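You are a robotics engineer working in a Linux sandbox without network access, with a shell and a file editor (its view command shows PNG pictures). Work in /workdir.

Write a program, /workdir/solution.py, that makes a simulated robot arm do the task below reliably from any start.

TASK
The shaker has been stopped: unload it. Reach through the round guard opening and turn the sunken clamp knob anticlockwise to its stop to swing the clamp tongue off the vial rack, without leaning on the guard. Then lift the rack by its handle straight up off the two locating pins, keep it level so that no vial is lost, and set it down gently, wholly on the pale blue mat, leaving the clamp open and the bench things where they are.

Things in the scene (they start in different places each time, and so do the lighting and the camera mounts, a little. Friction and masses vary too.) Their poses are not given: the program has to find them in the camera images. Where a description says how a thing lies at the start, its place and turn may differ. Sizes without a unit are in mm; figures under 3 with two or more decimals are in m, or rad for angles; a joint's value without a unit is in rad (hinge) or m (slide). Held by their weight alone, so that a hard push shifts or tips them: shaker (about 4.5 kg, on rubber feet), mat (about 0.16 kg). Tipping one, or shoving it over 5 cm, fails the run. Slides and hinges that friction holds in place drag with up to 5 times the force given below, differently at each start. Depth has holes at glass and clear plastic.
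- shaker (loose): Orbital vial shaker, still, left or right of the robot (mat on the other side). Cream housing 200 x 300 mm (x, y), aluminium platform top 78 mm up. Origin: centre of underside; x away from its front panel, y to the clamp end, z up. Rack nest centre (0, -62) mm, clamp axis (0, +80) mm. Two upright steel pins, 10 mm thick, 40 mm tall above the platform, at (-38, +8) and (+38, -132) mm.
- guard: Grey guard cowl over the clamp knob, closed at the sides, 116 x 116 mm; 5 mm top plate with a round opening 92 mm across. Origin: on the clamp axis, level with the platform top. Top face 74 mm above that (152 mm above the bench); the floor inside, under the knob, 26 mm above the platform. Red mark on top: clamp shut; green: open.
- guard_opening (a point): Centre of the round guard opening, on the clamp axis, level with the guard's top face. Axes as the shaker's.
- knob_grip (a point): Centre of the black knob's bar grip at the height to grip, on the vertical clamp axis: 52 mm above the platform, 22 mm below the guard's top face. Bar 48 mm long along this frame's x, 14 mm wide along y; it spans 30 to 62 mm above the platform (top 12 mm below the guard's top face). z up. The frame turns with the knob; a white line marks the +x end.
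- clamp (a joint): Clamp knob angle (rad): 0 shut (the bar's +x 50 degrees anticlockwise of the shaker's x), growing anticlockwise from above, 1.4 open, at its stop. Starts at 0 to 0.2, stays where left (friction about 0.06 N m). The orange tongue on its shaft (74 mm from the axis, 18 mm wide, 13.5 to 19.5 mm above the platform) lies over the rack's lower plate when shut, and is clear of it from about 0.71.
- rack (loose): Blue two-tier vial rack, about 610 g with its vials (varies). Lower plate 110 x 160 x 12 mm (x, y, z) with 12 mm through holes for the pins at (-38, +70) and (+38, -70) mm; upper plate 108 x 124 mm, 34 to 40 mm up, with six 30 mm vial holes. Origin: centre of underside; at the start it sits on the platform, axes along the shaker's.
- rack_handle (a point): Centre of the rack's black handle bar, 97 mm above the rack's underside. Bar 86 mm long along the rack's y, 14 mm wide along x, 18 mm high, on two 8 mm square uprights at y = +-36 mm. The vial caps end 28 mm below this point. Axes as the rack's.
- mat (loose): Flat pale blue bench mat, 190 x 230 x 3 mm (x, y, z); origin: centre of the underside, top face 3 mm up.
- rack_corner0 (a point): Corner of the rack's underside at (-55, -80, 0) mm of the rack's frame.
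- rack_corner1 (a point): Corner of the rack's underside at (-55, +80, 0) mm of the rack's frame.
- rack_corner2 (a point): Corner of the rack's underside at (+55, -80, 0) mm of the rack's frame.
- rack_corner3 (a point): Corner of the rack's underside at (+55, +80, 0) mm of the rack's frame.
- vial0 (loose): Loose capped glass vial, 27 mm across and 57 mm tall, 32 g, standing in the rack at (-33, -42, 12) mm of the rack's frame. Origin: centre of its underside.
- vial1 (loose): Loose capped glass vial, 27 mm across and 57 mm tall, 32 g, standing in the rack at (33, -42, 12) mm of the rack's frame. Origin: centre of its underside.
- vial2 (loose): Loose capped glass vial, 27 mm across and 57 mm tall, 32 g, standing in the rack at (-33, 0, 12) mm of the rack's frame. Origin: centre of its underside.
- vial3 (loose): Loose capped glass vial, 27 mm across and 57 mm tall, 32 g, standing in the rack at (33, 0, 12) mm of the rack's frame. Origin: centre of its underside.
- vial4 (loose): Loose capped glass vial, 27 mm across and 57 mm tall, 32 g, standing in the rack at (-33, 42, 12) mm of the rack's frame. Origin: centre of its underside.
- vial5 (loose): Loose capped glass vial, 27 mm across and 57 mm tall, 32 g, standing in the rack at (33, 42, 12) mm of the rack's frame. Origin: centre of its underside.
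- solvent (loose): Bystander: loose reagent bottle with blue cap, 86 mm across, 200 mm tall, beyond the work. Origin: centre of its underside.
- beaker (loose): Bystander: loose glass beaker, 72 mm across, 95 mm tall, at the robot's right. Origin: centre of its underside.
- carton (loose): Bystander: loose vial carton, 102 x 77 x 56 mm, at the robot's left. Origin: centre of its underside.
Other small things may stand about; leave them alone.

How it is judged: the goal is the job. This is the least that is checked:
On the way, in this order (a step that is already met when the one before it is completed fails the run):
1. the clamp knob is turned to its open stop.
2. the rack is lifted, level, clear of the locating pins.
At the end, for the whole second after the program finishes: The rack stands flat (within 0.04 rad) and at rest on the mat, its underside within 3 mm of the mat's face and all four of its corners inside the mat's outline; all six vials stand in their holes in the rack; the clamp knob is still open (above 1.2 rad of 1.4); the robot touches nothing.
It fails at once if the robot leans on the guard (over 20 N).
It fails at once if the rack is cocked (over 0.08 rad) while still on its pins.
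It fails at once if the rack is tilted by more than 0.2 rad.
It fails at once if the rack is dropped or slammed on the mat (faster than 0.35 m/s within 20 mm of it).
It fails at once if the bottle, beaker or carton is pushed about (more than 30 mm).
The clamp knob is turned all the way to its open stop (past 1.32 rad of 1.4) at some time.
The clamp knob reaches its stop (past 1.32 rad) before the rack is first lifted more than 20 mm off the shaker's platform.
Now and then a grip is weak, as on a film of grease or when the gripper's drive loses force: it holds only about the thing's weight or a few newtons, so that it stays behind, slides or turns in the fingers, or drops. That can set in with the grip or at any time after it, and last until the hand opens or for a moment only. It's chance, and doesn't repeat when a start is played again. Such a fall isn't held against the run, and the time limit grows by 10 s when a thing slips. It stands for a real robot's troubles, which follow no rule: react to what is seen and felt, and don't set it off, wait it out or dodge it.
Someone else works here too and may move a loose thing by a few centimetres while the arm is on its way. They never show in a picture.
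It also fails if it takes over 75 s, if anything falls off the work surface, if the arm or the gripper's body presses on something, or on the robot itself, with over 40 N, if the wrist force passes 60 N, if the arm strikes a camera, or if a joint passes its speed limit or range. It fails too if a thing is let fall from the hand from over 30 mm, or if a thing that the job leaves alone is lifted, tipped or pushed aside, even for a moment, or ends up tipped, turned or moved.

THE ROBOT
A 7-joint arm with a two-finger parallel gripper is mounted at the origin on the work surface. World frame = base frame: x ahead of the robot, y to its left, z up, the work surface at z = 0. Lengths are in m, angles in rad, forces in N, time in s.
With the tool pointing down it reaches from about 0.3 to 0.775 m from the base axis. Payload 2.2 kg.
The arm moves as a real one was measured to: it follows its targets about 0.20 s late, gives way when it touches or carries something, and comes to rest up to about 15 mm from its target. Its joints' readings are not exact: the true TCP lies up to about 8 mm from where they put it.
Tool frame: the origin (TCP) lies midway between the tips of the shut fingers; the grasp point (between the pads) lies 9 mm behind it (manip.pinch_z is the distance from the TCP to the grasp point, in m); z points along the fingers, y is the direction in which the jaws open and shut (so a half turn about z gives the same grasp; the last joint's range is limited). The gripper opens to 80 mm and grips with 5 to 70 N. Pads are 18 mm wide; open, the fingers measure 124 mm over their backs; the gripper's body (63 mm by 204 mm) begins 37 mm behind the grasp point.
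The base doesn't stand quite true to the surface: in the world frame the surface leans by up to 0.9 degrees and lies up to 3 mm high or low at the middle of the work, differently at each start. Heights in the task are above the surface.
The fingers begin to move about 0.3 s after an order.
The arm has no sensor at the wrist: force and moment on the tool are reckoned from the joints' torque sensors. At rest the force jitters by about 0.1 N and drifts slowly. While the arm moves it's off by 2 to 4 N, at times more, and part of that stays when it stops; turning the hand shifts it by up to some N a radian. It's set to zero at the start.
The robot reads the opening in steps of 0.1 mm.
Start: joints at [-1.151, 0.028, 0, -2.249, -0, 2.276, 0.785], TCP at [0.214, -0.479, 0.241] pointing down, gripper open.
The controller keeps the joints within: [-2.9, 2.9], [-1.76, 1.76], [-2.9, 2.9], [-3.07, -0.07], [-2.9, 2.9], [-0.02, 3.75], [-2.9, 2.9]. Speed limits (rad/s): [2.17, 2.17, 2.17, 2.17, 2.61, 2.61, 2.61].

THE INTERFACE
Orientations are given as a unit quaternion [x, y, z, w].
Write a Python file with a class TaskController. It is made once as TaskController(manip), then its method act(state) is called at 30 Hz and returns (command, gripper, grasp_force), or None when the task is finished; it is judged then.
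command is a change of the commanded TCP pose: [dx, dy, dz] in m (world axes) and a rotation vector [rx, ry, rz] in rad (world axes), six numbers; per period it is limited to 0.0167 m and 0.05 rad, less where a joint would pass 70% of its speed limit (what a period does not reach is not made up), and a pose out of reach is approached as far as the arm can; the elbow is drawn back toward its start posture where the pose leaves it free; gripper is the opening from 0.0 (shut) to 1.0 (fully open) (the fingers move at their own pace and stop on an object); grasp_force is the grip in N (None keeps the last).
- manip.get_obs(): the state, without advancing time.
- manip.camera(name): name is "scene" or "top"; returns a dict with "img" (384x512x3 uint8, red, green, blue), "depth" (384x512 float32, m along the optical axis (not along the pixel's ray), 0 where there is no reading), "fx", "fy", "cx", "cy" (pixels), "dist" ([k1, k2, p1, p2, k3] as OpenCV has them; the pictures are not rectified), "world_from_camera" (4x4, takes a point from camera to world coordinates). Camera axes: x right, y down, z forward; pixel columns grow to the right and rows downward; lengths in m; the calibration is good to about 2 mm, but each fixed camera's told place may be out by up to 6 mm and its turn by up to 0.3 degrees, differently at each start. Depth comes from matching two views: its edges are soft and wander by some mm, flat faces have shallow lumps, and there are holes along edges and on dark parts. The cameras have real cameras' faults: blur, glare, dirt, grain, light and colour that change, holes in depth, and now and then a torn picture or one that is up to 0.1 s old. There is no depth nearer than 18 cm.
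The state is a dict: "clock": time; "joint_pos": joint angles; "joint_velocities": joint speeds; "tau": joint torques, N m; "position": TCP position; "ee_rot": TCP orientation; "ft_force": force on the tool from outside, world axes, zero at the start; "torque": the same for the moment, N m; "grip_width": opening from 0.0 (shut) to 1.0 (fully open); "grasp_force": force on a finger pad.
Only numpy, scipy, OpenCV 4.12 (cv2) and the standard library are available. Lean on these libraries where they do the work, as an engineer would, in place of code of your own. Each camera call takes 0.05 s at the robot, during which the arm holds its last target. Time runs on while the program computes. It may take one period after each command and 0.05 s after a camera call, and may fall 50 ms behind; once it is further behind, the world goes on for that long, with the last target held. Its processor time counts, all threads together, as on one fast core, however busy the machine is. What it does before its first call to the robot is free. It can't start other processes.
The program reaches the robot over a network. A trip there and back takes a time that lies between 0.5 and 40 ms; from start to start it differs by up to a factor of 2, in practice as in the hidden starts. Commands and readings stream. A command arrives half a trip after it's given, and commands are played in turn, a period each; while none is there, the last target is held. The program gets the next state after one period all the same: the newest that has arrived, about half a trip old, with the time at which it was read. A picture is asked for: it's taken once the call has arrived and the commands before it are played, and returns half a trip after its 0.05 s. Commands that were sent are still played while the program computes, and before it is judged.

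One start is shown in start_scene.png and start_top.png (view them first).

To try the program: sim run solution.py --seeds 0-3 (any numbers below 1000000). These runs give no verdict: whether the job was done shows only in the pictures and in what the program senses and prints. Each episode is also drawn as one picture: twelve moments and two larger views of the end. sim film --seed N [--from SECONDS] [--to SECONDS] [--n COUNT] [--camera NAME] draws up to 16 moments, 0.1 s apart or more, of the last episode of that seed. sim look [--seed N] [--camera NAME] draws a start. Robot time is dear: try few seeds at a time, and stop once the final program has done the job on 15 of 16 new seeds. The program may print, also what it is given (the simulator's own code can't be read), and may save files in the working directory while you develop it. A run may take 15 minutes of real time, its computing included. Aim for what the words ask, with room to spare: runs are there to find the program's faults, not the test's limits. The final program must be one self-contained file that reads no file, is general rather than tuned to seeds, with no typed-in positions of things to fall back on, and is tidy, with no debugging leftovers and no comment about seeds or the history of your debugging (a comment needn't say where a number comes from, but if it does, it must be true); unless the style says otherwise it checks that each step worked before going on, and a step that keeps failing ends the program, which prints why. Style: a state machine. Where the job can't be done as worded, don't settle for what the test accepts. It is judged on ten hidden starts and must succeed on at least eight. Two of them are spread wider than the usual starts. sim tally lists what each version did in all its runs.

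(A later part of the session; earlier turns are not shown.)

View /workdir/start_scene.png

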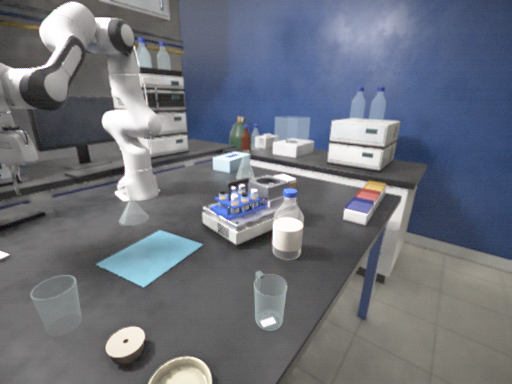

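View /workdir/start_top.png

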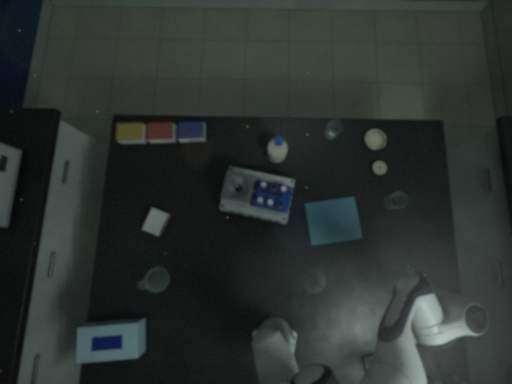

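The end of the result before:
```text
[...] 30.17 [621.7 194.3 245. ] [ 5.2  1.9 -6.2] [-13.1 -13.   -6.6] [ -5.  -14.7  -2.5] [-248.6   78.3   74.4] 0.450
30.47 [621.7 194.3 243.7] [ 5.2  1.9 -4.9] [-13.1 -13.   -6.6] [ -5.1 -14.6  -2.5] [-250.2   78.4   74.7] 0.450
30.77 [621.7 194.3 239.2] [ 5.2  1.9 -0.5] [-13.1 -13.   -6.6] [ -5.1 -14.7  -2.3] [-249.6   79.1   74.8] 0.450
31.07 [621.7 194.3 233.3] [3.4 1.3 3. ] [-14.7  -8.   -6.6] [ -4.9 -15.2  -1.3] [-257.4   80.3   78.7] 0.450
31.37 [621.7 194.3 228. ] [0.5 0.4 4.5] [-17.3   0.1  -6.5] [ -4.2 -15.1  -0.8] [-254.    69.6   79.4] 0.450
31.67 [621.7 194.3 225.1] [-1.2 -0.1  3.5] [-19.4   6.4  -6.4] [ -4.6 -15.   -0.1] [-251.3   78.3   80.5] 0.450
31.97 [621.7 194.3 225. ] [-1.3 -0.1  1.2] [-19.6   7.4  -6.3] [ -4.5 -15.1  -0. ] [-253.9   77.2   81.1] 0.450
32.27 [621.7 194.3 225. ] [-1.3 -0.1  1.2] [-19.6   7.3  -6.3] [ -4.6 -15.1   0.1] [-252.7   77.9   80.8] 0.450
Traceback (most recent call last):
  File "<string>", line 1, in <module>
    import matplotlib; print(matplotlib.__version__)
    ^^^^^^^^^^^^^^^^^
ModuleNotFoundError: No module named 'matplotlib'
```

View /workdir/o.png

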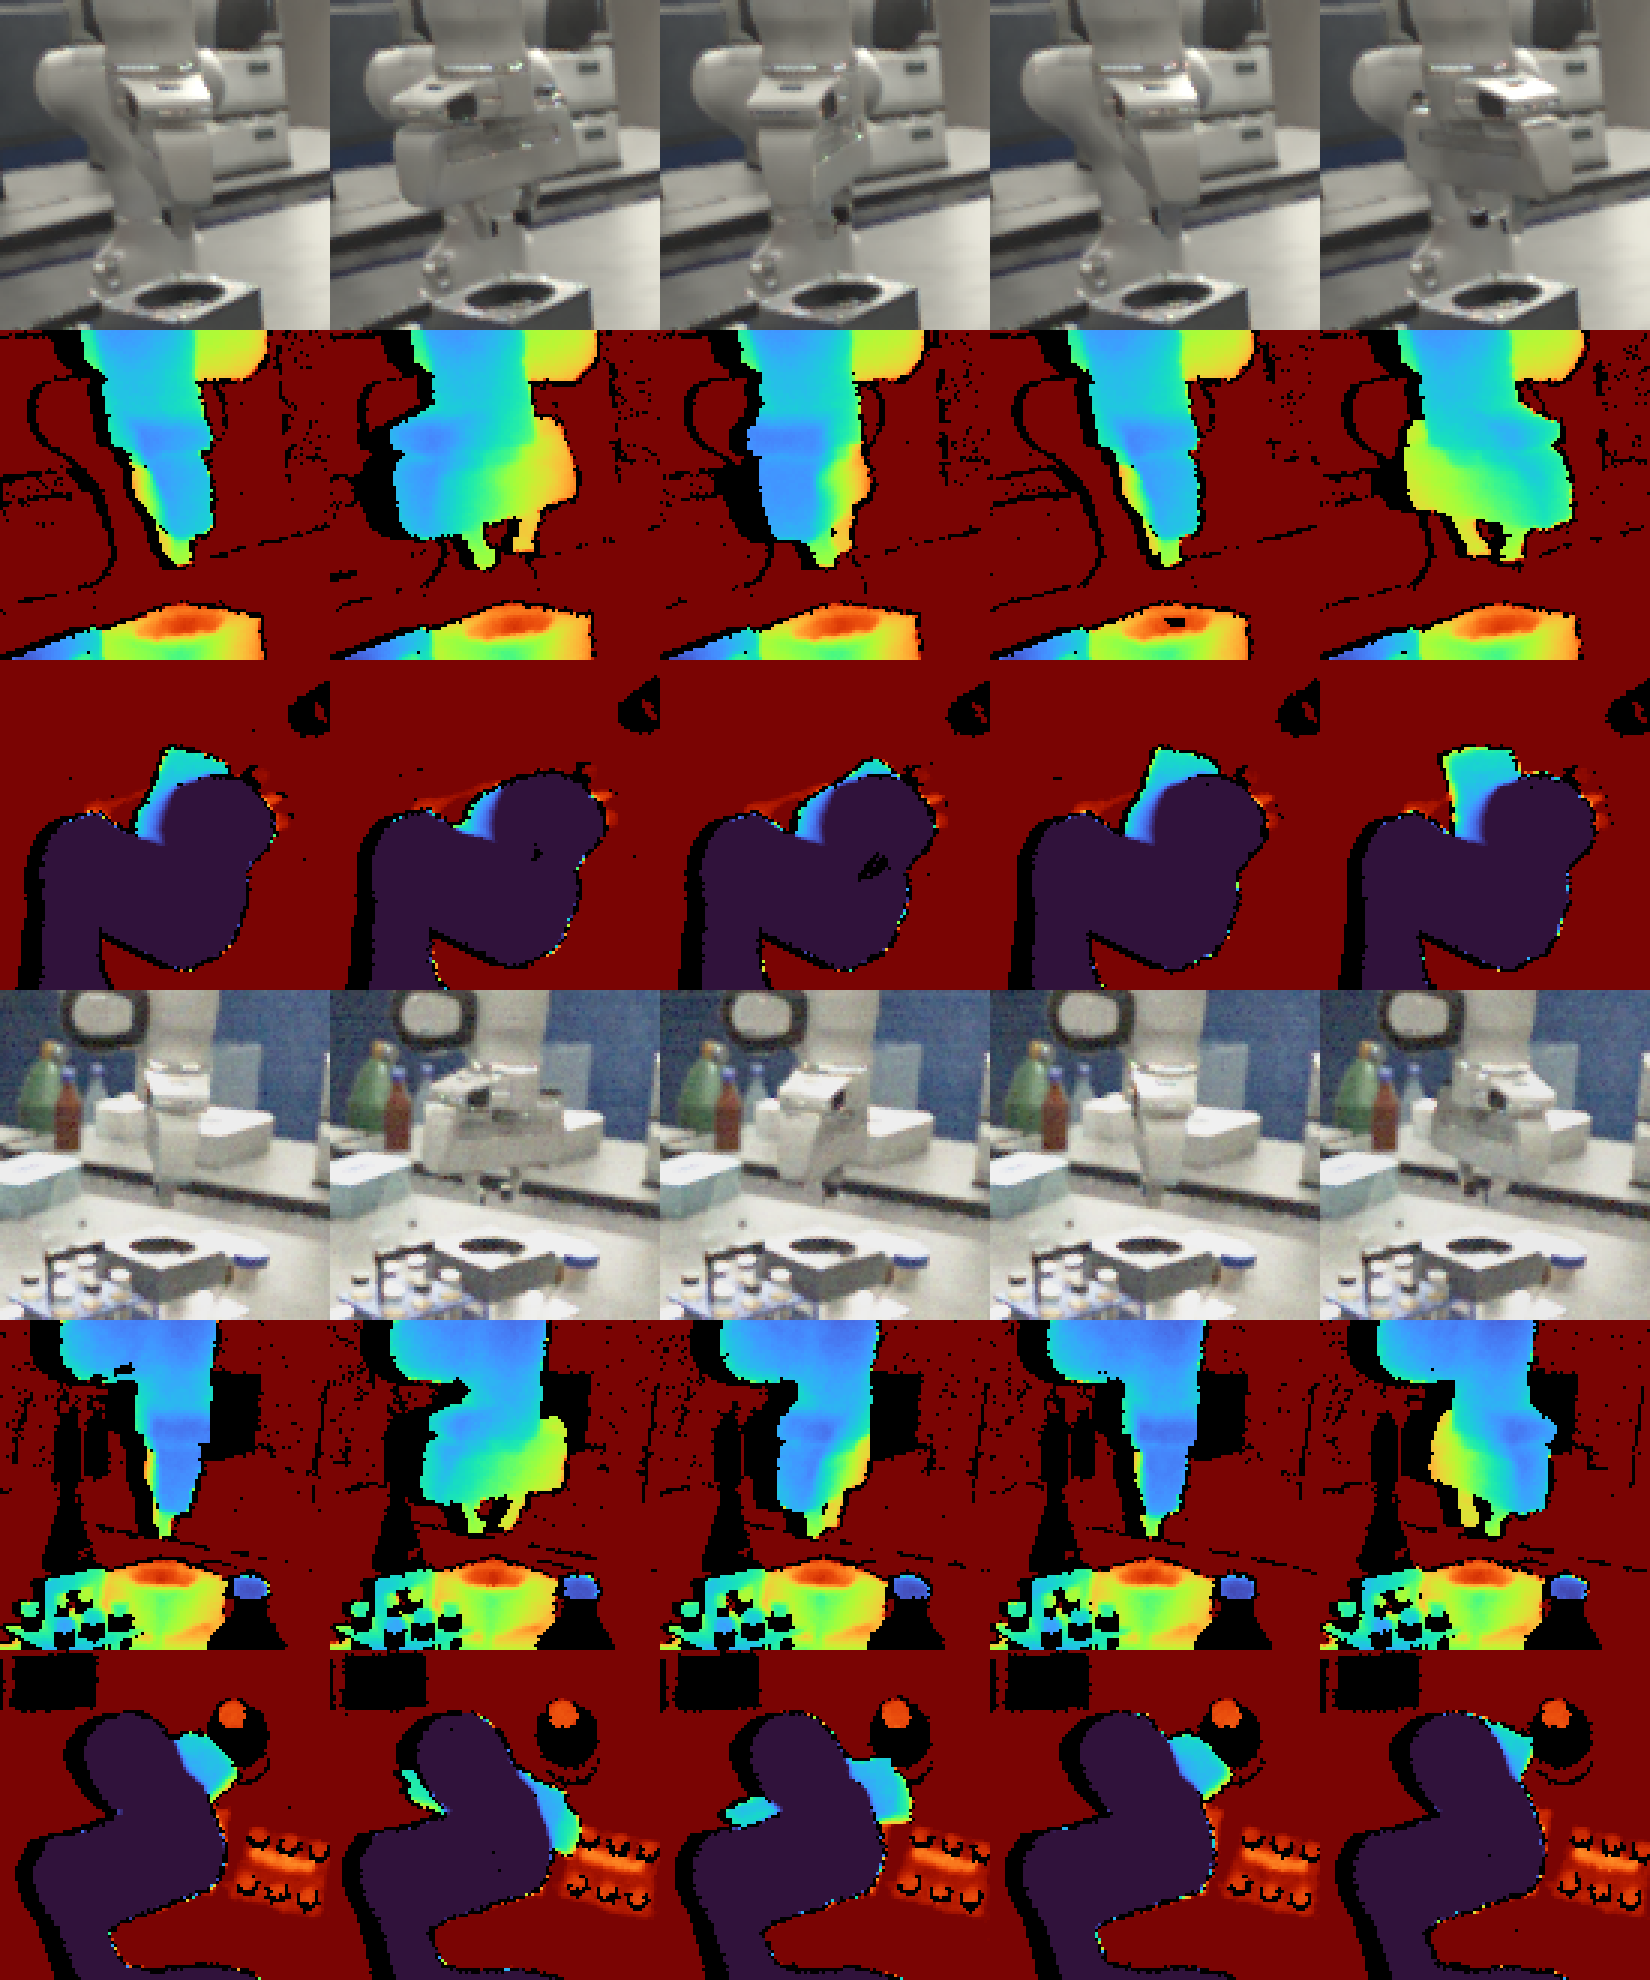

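```bash
cd /workdir; cat > kin.py <<'E'
import numpy as np
DH=[(0,.333,0),(0,0,-np.pi/2),(0,.316,np.pi/2),(.0825,0,np.pi/2),(-.0825,.384,-np.pi/2),(0,0,np.pi/2),(.088,0,np.pi/2)]
def fk(q):
    T=np.eye(4);Ts=[]
    for (a,d,al),t in zip(DH,q):
        c,s,ca,sa=np.cos(t),np.sin(t),np.cos(al),np.sin(al)
        T=T@np.array([[c,-s,0,a],[s*ca,c*ca,-sa,-d*sa],[s*sa,c*sa,ca,d*ca],[0,0,0,1]]);Ts.append(T)
    return Ts
def jac(q,p):
    return np.array([np.r_[np.cross(T[:3,2],p-T[:3,3]),T[:3,2]] for T in fk(q)]).T
E
cat > t3.py <<'E'
from kin import *
import pickle,glob
np.set_printoptions(linewidth=220,precision=2,suppress=True)
for f in sorted(glob.glob('data/s*.pkl')):
    log,shots=pickle.load(open(f,'rb'))
    st=log[300][0];T=fk(st['joint_pos'])[-1];print((st['position']-T[:3,3])@T[:3,:3]*1000)
    for st,p,y in log[::20]:
        J=jac(st['joint_pos'],st['position'])
        print('%5.2f'%st['clock'],st['joint_pos'],st['tau'],J.T@np.r_[st['ft_force'],st['torque']],st['ft_force'],st['torque'])
E
python3 t3.py
```

```text
[  0.   -0.  219.2]
 0.00 [-1.15  0.03  0.   -2.25  0.    2.28  0.79] [  0.34 -29.29   0.37  21.05   0.48   2.31   0.02] [ 0. -0.  0.  0.  0.  0. -0.] [0. 0. 0.] [ 0.   -0.01  0.  ]
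 1.36 [-1.15 -0.03  0.   -2.18  0.    2.16  0.79] [  0.19 -28.89   0.17  22.51   0.53   1.67   0.02] [ 0.2  -0.75  0.2   0.49  0.02  0.07 -0.01] [0.13 0.6  1.35] [-0.06  0.    0.01]
 2.02 [-1.13 -0.07  0.01 -2.16  0.    2.09  0.7 ] [  0.61 -28.73   0.25  21.36   0.55   1.68  -0.38] [ 0.62 -0.79  0.61  0.55  0.09  0.12 -0.09] [0.69 0.88 1.32] [-0.11 -0.04  0.09]
 2.69 [-1.03 -0.15  0.06 -2.26 -0.    2.09  0.26] [ -1.03 -26.11  -1.7   22.71   1.05   2.81  -0.14] [ 2.11  0.35  2.06 -0.95  0.43 -0.55 -0.34] [ 1.87  3.66 -0.44] [ 0.12 -0.03  0.34]
 3.36 [-0.84 -0.23  0.09 -2.35  0.01  2.1  -0.3 ] [ -2.72 -22.58  -3.71  23.14   1.36   3.56   0.22] [ 3.5   0.32  3.33 -1.97  0.7  -1.31 -0.68] [ 0.25  8.12 -0.06] [ 0.23 -0.03  0.67]
 4.03 [-0.66 -0.24  0.11 -2.37  0.01  2.11 -0.76] [ -3.52 -21.57  -4.59  23.9    1.4    3.92   0.38] [ 4.07  0.65  3.87 -3.02  0.76 -1.93 -0.79] [-2.74 10.14 -0.41] [0.27 0.08 0.78]
 4.69 [-0.59 -0.24  0.11 -2.37  0.01  2.12 -0.93] [ -3.31 -19.79  -5.75  23.44   1.14   3.97   0.36] [ 3.96  0.7   3.79 -3.09  0.69 -1.95 -0.74] [-3.53  9.82 -0.47] [0.21 0.14 0.73]
 5.36 [-0.58 -0.15  0.09 -2.47  0.01  2.3  -0.93] [ -4.03 -22.3   -5.92  22.18   0.5    3.63   0.4 ] [ 4.76  0.15  4.52 -2.25  0.73 -1.53 -0.69] [-1.89 11.05  1.68] [ 0.4  -0.03  0.69]
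 6.03 [-0.56 -0.13  0.08 -2.48  0.01  2.34 -0.93] [ -3.54 -22.69  -5.31  21.98   0.47   3.7    0.48] [ 4.29  0.11  4.11 -2.54  0.48 -1.69 -0.73] [-3.15 10.42  2.14] [ 0.39 -0.01  0.73]
 7.22 [-0.55 -0.13  0.06 -2.48  0.01  2.34 -0.91] [ -3.82 -22.82  -5.16  22.06   0.78   3.7    1.32] [ 4.22  0.21  4.04 -2.6   0.42 -1.67 -0.75] [-3.08 10.16  1.81] [0.35 0.   0.75]
 7.89 [-0.55 -0.13  0.07 -2.48  0.01  2.34 -0.24] [ -5.18 -23.13  -4.2   20.55   0.91   3.03   1.03] [ 4.43 -0.09  4.25 -0.48  0.56 -0.38 -0.62] [2.13 8.28 0.83] [ 0.23 -0.12  0.62]
 8.56 [-0.56 -0.13  0.08 -2.48  0.01  2.34  0.09] [ -4.3  -22.64  -4.44  19.93   0.86   2.8    1.01] [ 4.04 -0.64  3.86  0.23  0.48 -0.09 -0.62] [2.24 7.25 1.71] [ 0.2  -0.2   0.62]
 9.76 [-0.56 -0.13  0.08 -2.48  0.01  2.34  0.08] [ -3.23 -22.48  -5.12  19.95   0.34   2.82   0.14] [ 4.08 -0.76  3.9   0.18  0.49 -0.16 -0.63] [1.81 7.54 2.08] [ 0.2  -0.22  0.63]
10.43 [-0.52 -0.13  0.04 -2.48  0.01  2.34 -0.28] [ -3.42 -23.13  -5.08  20.74   0.09   3.1    0.24] [ 4.2  -0.13  4.03 -0.69  0.5  -0.52 -0.63] [1.32 8.11 1.01] [ 0.23 -0.11  0.63]
11.09 [-0.51 -0.13  0.03 -2.48  0.01  2.34 -0.39] [ -4.04 -23.41  -5.68  20.96   0.03   3.18   0.25] [ 4.77  0.15  4.58 -0.93  0.6  -0.59 -0.65] [1.96 9.14 0.46] [ 0.24 -0.07  0.64]
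12.29 [-0.5  -0.13  0.02 -2.48  0.01  2.34 -0.48] [ -3.72 -23.03  -5.35  20.9   -0.12   3.2    0.17] [ 4.55 -0.17  4.36 -0.95  0.58 -0.7  -0.64] [0.95 9.13 1.31] [ 0.27 -0.1   0.64]
12.96 [-0.48 -0.13 -0.   -2.48  0.01  2.34 -0.85] [ -3.91 -23.15  -5.4   22.03  -0.2    3.65   0.36] [ 4.69  0.22  4.5  -2.4   0.54 -1.5  -0.71] [-1.8  10.72  1.37] [ 0.32 -0.01  0.71]
13.62 [-0.48 -0.13 -0.   -2.48  0.01  2.34 -0.92] [ -3.63 -22.95  -4.81  21.88  -0.22   3.61   0.27] [ 4.31  0.05  4.13 -2.26  0.51 -1.47 -0.67] [-2.16 10.08  1.74] [ 0.33 -0.01  0.66]
14.82 [-0.48 -0.13 -0.   -2.48  0.01  2.34 -1.05] [ -3.69 -23.17  -5.24  22.27  -0.33   3.74   0.17] [ 4.47  0.34  4.29 -2.72  0.55 -1.67 -0.63] [-2.46 10.72  1.3 ] [0.32 0.03 0.63]
15.49 [-0.46 -0.13 -0.02 -2.48  0.01  2.34 -1.41] [ -2.43 -23.7   -3.87  23.04  -0.23   3.95   0.18] [ 3.17  0.96  3.06 -3.63  0.25 -1.98 -0.52] [-4.54  8.89  0.19] [0.16 0.12 0.52]
16.69 [-0.46 -0.13 -0.02 -2.48  0.01  2.34 -1.44] [ -2.53 -23.98  -3.2   23.62  -0.1    4.12   0.18] [ 2.96  1.34  2.86 -4.3   0.11 -2.26 -0.57] [-5.68  8.82 -0.38] [0.11 0.16 0.58]
17.36 [-0.46 -0.13 -0.02 -2.48  0.01  2.34 -1.63] [ -2.14 -24.01  -3.7   23.73  -0.27   4.14  -0.01] [ 2.97  1.46  2.86 -4.47  0.23 -2.31 -0.45] [-5.72  9.18 -0.62] [0.11 0.15 0.45]
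18.02 [-0.45 -0.13 -0.03 -2.48  0.01  2.34 -1.95] [ -1.87 -23.56  -3.14  23.93  -0.35   4.32  -0.04] [ 2.59  1.17  2.49 -4.85  0.29 -2.69 -0.33] [-7.64  9.53  0.62] [0.19 0.2  0.33]
19.23 [-0.45 -0.13 -0.03 -2.48  0.01  2.34 -1.96] [ -1.96 -23.44  -2.31  23.67  -0.3    4.24  -0.08] [ 2.27  1.03  2.19 -4.55  0.23 -2.57 -0.32] [-7.51  8.7   0.83] [0.19 0.2  0.32]
19.89 [-0.45 -0.12 -0.03 -2.48  0.01  2.34 -1.96] [ -1.43 -23.17  -1.34  25.36  -0.03   4.33   0.13] [ 1.96  1.23  1.89 -4.8   0.08 -2.64 -0.37] [-8.11  8.07  0.45] [0.15 0.22 0.37]
20.56 [-0.45 -0.1  -0.02 -2.45  0.01  2.34 -1.96] [ -1.56 -24.54  -1.48  25.36   0.17   4.18   0.32] [ 1.98  1.49  1.93 -4.88  0.08 -2.57 -0.36] [-7.84  7.81 -0.3 ] [0.11 0.19 0.36]
21.23 [-0.45 -0.09 -0.01 -2.44  0.01  2.34 -1.96] [ -1.32 -24.47  -1.01  25.06   0.24   4.09   0.38] [ 1.56  1.23  1.52 -4.52 -0.06 -2.45 -0.41] [-7.96  6.72  0.22] [0.11 0.21 0.41]
21.89 [-0.45 -0.09 -0.01 -2.44  0.01  2.34 -1.96] [ -2.03 -24.82  -1.55  24.02   0.2    3.95   0.34] [ 1.58  1.19  1.55 -4.5  -0.03 -2.47 -0.4 ] [-8.01  6.82  0.36] [0.13 0.22 0.4 ]
22.56 [-0.46 -0.09 -0.01 -2.45  0.01  2.34 -1.96] [ -2.47 -25.81  -2.17  22.7   -0.08   3.87  -0.01] [ 1.86  0.62  1.81 -3.67  0.17 -2.19 -0.3 ] [-6.67  7.17  1.46] [0.2 0.2 0.3]
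23.23 [-0.46 -0.1  -0.01 -2.46  0.01  2.34 -1.96] [ -2.98 -25.13  -2.47  22.63  -0.19   3.9   -0.15] [ 2.36  0.61  2.27 -3.69  0.36 -2.21 -0.23] [-6.14  8.33  1.51] [0.24 0.19 0.23]
23.89 [-0.46 -0.11 -0.01 -2.46  0.01  2.34 -1.96] [ -2.58 -25.18  -1.81  22.55  -0.15   3.88  -0.12] [ 2.35  0.57  2.27 -3.61  0.38 -2.17 -0.21] [-6.    8.3   1.55] [0.24 0.18 0.21]
24.56 [-0.46 -0.12  0.   -2.48  0.01  2.34 -1.96] [ -1.69 -24.91  -1.67  23.01   0.26   4.03   0.45] [ 2.15  0.93  2.07 -4.18  0.24 -2.37 -0.28] [-7.06  8.05  0.93] [0.19 0.18 0.28]
25.23 [-0.46 -0.13  0.01 -2.49  0.01  2.34 -1.96] [ -1.54 -24.37  -1.9   22.75   0.32   3.99   0.6 ] [ 2.26  0.78  2.16 -3.84  0.34 -2.22 -0.22] [-6.42  8.1   1.14] [0.21 0.18 0.22]
25.89 [-0.46 -0.13  0.01 -2.49  0.01  2.34 -1.96] [ -1.63 -24.39  -2.19  22.77   0.29   4.     0.59] [ 2.35  0.81  2.24 -3.83  0.38 -2.2  -0.21] [-6.24  8.26  1.03] [0.21 0.17 0.21]
26.56 [-0.46 -0.13  0.01 -2.49  0.01  2.34 -1.96] [ -2.95 -24.14  -3.28  23.88   0.07   4.13   0.26] [ 2.42  1.05  2.32 -4.13  0.39 -2.27 -0.2 ] [-6.32  8.54  0.48] [0.18 0.16 0.2 ]
27.23 [-0.47 -0.13 -0.01 -2.49  0.01  2.35 -1.96] [ -2.9  -23.88  -3.02  24.72  -0.13   4.11  -0.14] [ 2.31  1.14  2.22 -4.11  0.32 -2.2  -0.21] [-6.03  8.27  0.14] [0.13 0.15 0.21]
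27.89 [-0.47 -0.13 -0.01 -2.49  0.01  2.35 -1.96] [ -3.06 -23.98  -2.97  24.86  -0.11   4.14  -0.15] [ 2.44  1.26  2.34 -4.28  0.34 -2.25 -0.2 ] [-6.06  8.63 -0.11] [0.12 0.14 0.2 ]
28.56 [-0.47 -0.13 -0.01 -2.48  0.01  2.35 -1.96] [ -2.69 -25.1   -2.44  25.13  -0.01   3.58  -0.1 ] [ 2.05  1.48  1.98 -4.45  0.18 -2.27 -0.26] [-6.45  7.71 -0.68] [0.07 0.15 0.26]
29.23 [-0.47 -0.14 -0.01 -2.47  0.01  2.33 -1.96] [ -3.36 -25.36  -2.99  25.61  -0.11   2.96  -0.24] [ 2.74  1.9   2.64 -4.76  0.43 -2.25 -0.13] [-5.43  9.17 -2.01] [0.01 0.09 0.13]
29.89 [-0.47 -0.15 -0.01 -2.47  0.01  2.32 -1.96] [ -3.23 -25.    -2.75  25.59  -0.08   2.99  -0.2 ] [ 2.59  1.67  2.49 -4.62  0.38 -2.29 -0.17] [-5.77  8.88 -1.44] [0.04 0.13 0.17]
30.56 [-0.47 -0.15 -0.01 -2.47  0.01  2.32 -1.96] [ -3.35 -24.23  -2.79  24.97  -0.09   3.12  -0.22] [ 2.7   1.69  2.59 -4.68  0.43 -2.32 -0.16] [-5.76  9.18 -1.47] [0.05 0.12 0.16]
31.23 [-0.47 -0.14 -0.01 -2.47  0.01  2.32 -1.96] [ -3.15 -23.03  -2.53  23.52  -0.09   4.02  -0.18] [ 2.53  1.21  2.43 -4.3   0.39 -2.31 -0.21] [-6.14  8.85 -0.15] [0.14 0.15 0.21]
31.89 [-0.47 -0.13 -0.01 -2.48  0.01  2.33 -1.96] [ -2.7  -23.21  -2.03  23.49   0.02   4.26  -0.07] [ 2.08  1.17  2.   -4.52  0.17 -2.49 -0.33] [-7.4   8.1   0.37] [0.15 0.19 0.33]
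[ -0.   -0.  219.2]
 0.00 [-1.15  0.03  0.   -2.25 -0.    2.28  0.79] [ -0.1  -29.22  -0.06  21.08   0.48   2.31   0.02] [-0. -0. -0.  0.  0.  0.  0.] [0. 0. 0.] [-0. -0. -0.]
 1.42 [-1.15 -0.03  0.   -2.18  0.    2.16  0.79] [ -0.21 -30.63  -0.22  24.43   0.63   2.38   0.09] [ 0.11  1.2   0.11 -1.54 -0.1  -0.75 -0.08] [-0.53  1.36 -1.59] [0.23 0.19 0.08]
 2.08 [-1.12 -0.1   0.04 -2.19 -0.    2.09  0.77] [  2.28 -30.42   1.74  23.54   1.43   2.5   -0.38] [-0.93  1.39 -0.88 -1.59 -0.64 -0.62 -0.06] [-2.15 -0.1  -2.3 ] [0.01 0.44 0.06]
 2.75 [-0.87 -0.29  0.19 -2.4   0.05  2.09  0.67] [  3.03 -20.83   0.61  24.01   2.57   3.33  -0.3 ] [-1.88  0.97 -1.46 -2.47 -1.51 -1.46 -0.15] [-5.73 -1.25 -1.08] [-0.26  1.01  0.16]
 3.42 [-0.51 -0.26  0.39 -2.35  0.09  2.11  0.6 ] [  1.99 -18.76  -1.43  28.45   1.26   5.72   0.01] [-1.72  1.86 -1.2  -5.78 -1.8  -3.85 -0.45] [-10.48  -3.51  -1.08] [-0.64  1.78  0.42]
 4.08 [-0.22  0.12  0.47 -1.96 -0.07  2.09  0.55] [  1.7  -31.71   2.88  28.84   0.69   5.14   0.18] [-1.5   2.27 -1.72 -6.2  -1.17 -4.65 -0.61] [-10.35  -6.04  -0.94] [-1.04  1.83  0.59]
 4.75 [-0.05  0.33  0.4  -1.71 -0.13  2.02  0.48] [  2.83 -38.31   5.76  28.09   1.37   5.88   0.31] [-2.44  2.18 -2.91 -6.09 -1.46 -5.21 -0.7 ] [-10.92  -8.55  -0.03] [-1.44  1.88  0.71]
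 5.42 [ 0.04  0.41  0.3  -1.75 -0.13  2.12  0.48] [  2.93 -42.58   5.84  27.04   1.66   6.55   0.27] [-2.34  3.08 -2.97 -6.63 -1.36 -5.1  -0.67] [-10.75  -8.24  -0.2 ] [-1.36  1.83  0.69]
 6.08 [ 0.1   0.42  0.23 -1.75 -0.12  2.15  0.47] [  2.96 -44.55   5.15  27.47   2.56   6.48   0.25] [-2.49  3.43 -3.11 -6.69 -1.4  -4.96 -0.65] [-10.29  -8.22  -0.5 ] [-1.37  1.76  0.64]
 7.31 [ 0.15  0.42  0.17 -1.75 -0.09  2.15  0.46] [  3.15 -45.94   4.36  27.88   2.65   6.33   1.22] [-2.52  3.65 -3.1  -6.63 -1.51 -4.76 -0.65] [-9.79 -8.12 -0.9 ] [-1.37  1.66  0.65]
 7.97 [ 0.26  0.42  0.05 -1.75 -0.03  2.15  1.09] [  0.35 -45.88   0.08  26.56   1.75   5.36   0.75] [-0.04  2.75 -0.14 -4.88 -0.27 -3.41 -0.34] [-8.13 -3.1  -0.5 ] [-0.49  1.36  0.33]
 8.64 [ 0.3   0.42  0.   -1.75 -0.01  2.15  1.41] [ -0.48 -45.02  -1.37  25.53   1.39   4.89   0.65] [ 0.84  1.6   0.91 -3.63  0.19 -2.77 -0.26] [-7.35 -1.31  0.68] [-0.12  1.22  0.25]
 9.86 [ 0.3   0.42  0.   -1.75 -0.01  2.15  1.4 ] [ -0.42 -44.74  -0.02  25.33   0.85   4.85  -0.24] [ 0.76  1.32  0.83 -3.47  0.17 -2.75 -0.25] [-7.4  -1.43  1.12] [-0.14  1.21  0.23]
10.53 [ 0.28  0.42  0.03 -1.75 -0.01  2.15  1.04] [ -0.84 -45.93   1.13  26.93   0.23   5.64   0.04] [ 0.06  2.85 -0.02 -5.3  -0.34 -3.79 -0.42] [-9.08 -3.45 -0.17] [-0.54  1.54  0.42]
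11.19 [ 0.27  0.42  0.04 -1.75 -0.01  2.15  0.93] [ -0.16 -45.6    1.26  26.83   0.46   5.71   0.05] [-0.31  2.58 -0.44 -5.27 -0.52 -3.92 -0.44] [-9.35 -4.17  0.42] [-0.66  1.58  0.45]
12.41 [ 0.27  0.42  0.04 -1.75 -0.01  2.15  0.85] [ -0.72 -46.04   1.47  27.53   0.27   6.1    0.05] [-0.01  3.19 -0.14 -6.15 -0.49 -4.46 -0.52] [-10.71  -4.24   0.05] [-0.69  1.8   0.53]
13.07 [ 0.24  0.42  0.07 -1.75 -0.02  2.15  0.48] [  1.85 -45.42   4.38  26.85   0.89   5.78   0.19] [-2.64  2.65 -3.02 -5.39 -1.59 -4.03 -0.55] [-8.36 -7.8   0.28] [-1.28  1.43  0.57]
13.74 [ 0.24  0.42  0.07 -1.75 -0.02  2.15  0.41] [  2.7  -46.     3.85  27.78   1.35   6.3    0.25] [-2.91  3.36 -3.37 -6.5  -1.83 -4.76 -0.65] [-9.9  -8.9  -0.06] [-1.49  1.68  0.68]
14.96 [ 0.24  0.42  0.07 -1.75 -0.02  2.15  0.28] [  2.82 -46.37   4.99  27.99   1.31   6.31   0.21] [-3.36  3.68 -3.89 -6.7  -2.06 -4.77 -0.66] [-9.63 -9.56 -0.63] [-1.64  1.6   0.69]
15.62 [ 0.23  0.42  0.08 -1.75 -0.03  2.15 -0.07] [  4.89 -46.39   7.74  28.12   2.03   6.4    0.48] [-5.67  3.84 -6.46 -6.86 -3.21 -4.88 -0.83] [ -8.6  -13.24  -0.98] [-2.27  1.43  0.87]
16.85 [ 0.23  0.42  0.08 -1.75 -0.03  2.15 -0.11] [  5.29 -46.47   6.03  27.99   2.28   6.27   0.37] [-5.16  3.87 -5.91 -6.74 -2.96 -4.72 -0.77] [ -8.48 -12.3   -1.22] [-2.12  1.38  0.81]
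17.52 [ 0.23  0.42  0.08 -1.75 -0.03  2.15 -0.3 ] [  6.86 -47.19   9.34  28.76   2.7    6.58   0.49] [-7.29  4.74 -8.32 -7.62 -4.07 -5.13 -0.94] [ -8.22 -15.94  -2.37] [-2.77  1.28  0.99]
18.18 [ 0.22  0.42  0.09 -1.75 -0.03  2.15 -0.61] [  6.38 -46.05   8.95  26.98   2.44   5.61   0.43] [-7.05  3.26 -7.96 -5.51 -3.76 -3.82 -0.79] [ -5.38 -14.4   -1.47] [-2.44  0.82  0.84]
19.40 [ 0.22  0.42  0.09 -1.75 -0.03  2.15 -0.63] [  7.93 -46.     8.5   26.96   3.04   5.63   0.43] [-7.64  3.19 -8.61 -5.49 -4.05 -3.84 -0.82] [ -5.17 -15.34  -1.38] [-2.6   0.78  0.87]
20.07 [ 0.23  0.42  0.07 -1.75 -0.03  2.15 -0.63] [  7.3  -43.77   7.43  27.17   3.12   5.15   0.34] [-6.84  2.72 -7.66 -4.98 -3.59 -3.63 -0.75] [ -5.14 -13.78  -0.67] [-2.34  0.86  0.77]
20.73 [ 0.24  0.44  0.06 -1.71 -0.03  2.15 -0.64] [  8.08 -44.29   8.01  27.05   3.6    4.46   0.38] [-7.51  2.68 -8.35 -4.74 -3.84 -3.47 -0.77] [ -4.54 -14.4   -0.74] [-2.47  0.76  0.76]
21.40 [ 0.25  0.44  0.05 -1.7  -0.03  2.15 -0.64] [  7.9  -44.36   7.71  27.25   3.79   4.56   0.38] [-7.4   2.65 -8.2  -4.93 -3.76 -3.7  -0.78] [ -5.23 -14.35  -0.32] [-2.45  0.91  0.75]
22.07 [ 0.26  0.44  0.04 -1.7  -0.03  2.15 -0.64] [  7.91 -44.88   7.61  26.02   3.96   4.51   0.42] [-7.42  2.63 -8.2  -4.81 -3.74 -3.6  -0.77] [ -4.94 -14.29  -0.37] [-2.43  0.86  0.75]
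22.73 [ 0.27  0.44  0.04 -1.72 -0.03  2.15 -0.64] [  8.17 -47.14   7.88  25.37   4.2    4.75   0.52] [-7.62  2.82 -8.47 -4.6  -3.9  -3.22 -0.77] [ -3.75 -14.42  -1.13] [-2.45  0.6   0.77]
23.40 [ 0.27  0.43  0.03 -1.74 -0.03  2.15 -0.64] [  7.96 -46.24   7.57  25.24   4.13   4.94   0.51] [-7.45  2.68 -8.27 -4.61 -3.83 -3.28 -0.77] [ -3.99 -14.34  -0.81] [-2.42  0.65  0.77]
24.07 [ 0.28  0.43  0.03 -1.74 -0.03  2.15 -0.64] [  8.41 -46.54   7.95  25.62   4.25   4.97   0.59] [-7.71  3.04 -8.57 -4.87 -3.98 -3.32 -0.79] [ -3.91 -14.79  -1.37] [-2.5  0.6  0.8]
24.73 [ 0.29  0.43  0.03 -1.74 -0.03  2.15 -0.64] [  7.98 -45.74   7.61  26.73   4.18   5.45   1.04] [-7.48  2.8  -8.31 -5.4  -3.88 -4.02 -0.81] [ -5.67 -15.17  -0.07] [-2.55  0.95  0.82]
25.40 [ 0.3   0.43  0.03 -1.74 -0.02  2.15 -0.64] [  7.94 -46.15   7.53  27.49   4.2    5.49   1.2 ] [-7.52  3.34 -8.36 -5.73 -3.9  -4.03 -0.81] [ -5.39 -15.25  -0.97] [-2.56  0.88  0.82]
26.07 [ 0.31  0.43  0.03 -1.74 -0.02  2.15 -0.64] [  7.87 -45.91   7.4   27.32   4.17   5.49   1.17] [-7.44  3.07 -8.26 -5.58 -3.87 -4.04 -0.81] [ -5.51 -15.15  -0.48] [-2.56  0.92  0.82]
26.73 [ 0.31  0.43  0.02 -1.74 -0.02  2.15 -0.64] [  6.91 -46.98   7.12  27.44   4.13   5.81   0.82] [-7.27  3.96 -8.08 -6.52 -3.81 -4.47 -0.82] [ -6.74 -15.17  -1.39] [-2.56  1.08  0.81]
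27.40 [ 0.3   0.43  0.   -1.74 -0.02  2.15 -0.64] [  6.41 -47.19   7.02  26.31   4.09   5.36   0.46] [-7.27  3.74 -8.05 -5.81 -3.77 -3.86 -0.78] [ -5.39 -14.54  -1.71] [-2.44  0.84  0.78]
28.07 [ 0.3   0.43  0.   -1.74 -0.02  2.15 -0.64] [  6.28 -47.     6.91  26.27   4.05   5.42   0.46] [-7.15  3.61 -7.92 -5.81 -3.71 -3.93 -0.78] [ -5.68 -14.43  -1.41] [-2.42  0.91  0.77]
28.73 [ 0.3   0.42  0.   -1.74 -0.02  2.15 -0.64] [  6.41 -47.18   7.04  26.4    4.09   4.73   0.45] [-7.23  3.71 -7.99 -5.53 -3.75 -3.58 -0.77] [ -4.7  -14.2   -2.06] [-2.41  0.72  0.75]
29.40 [ 0.3   0.4   0.   -1.74 -0.02  2.15 -0.64] [  6.74 -46.78   7.34  27.23   4.23   4.49   0.49] [-7.63  3.9  -8.37 -5.93 -3.96 -3.88 -0.8 ] [ -5.21 -15.01  -2.2 ] [-2.55  0.81  0.76]
30.07 [ 0.3   0.4   0.   -1.74 -0.02  2.14 -0.64] [  6.61 -46.75   7.19  27.31   4.2    4.47   0.48] [-7.48  4.03 -8.19 -5.95 -3.9  -3.83 -0.79] [ -5.09 -14.72  -2.52] [-2.5   0.79  0.75]
30.73 [ 0.3   0.4   0.   -1.74 -0.02  2.14 -0.64] [  6.58 -45.73   7.17  26.59   4.19   4.51   0.47] [-7.48  3.96 -8.18 -5.88 -3.89 -3.8  -0.79] [ -5.06 -14.7   -2.43] [-2.5   0.78  0.74]
31.40 [ 0.3   0.4   0.   -1.75 -0.02  2.14 -0.64] [  6.86 -43.12   7.49  25.41   4.27   5.07   0.48] [-7.71  2.71 -8.47 -4.72 -4.03 -3.34 -0.79] [ -4.   -14.91  -0.78] [-2.51  0.65  0.78]
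32.07 [ 0.3   0.4   0.   -1.76 -0.02  2.15 -0.64] [  6.81 -42.99   7.45  25.31   4.24   5.37   0.49] [-7.64  2.37 -8.42 -4.66 -4.   -3.5  -0.81] [ -4.46 -15.01   0.09] [-2.52  0.77  0.81]
```

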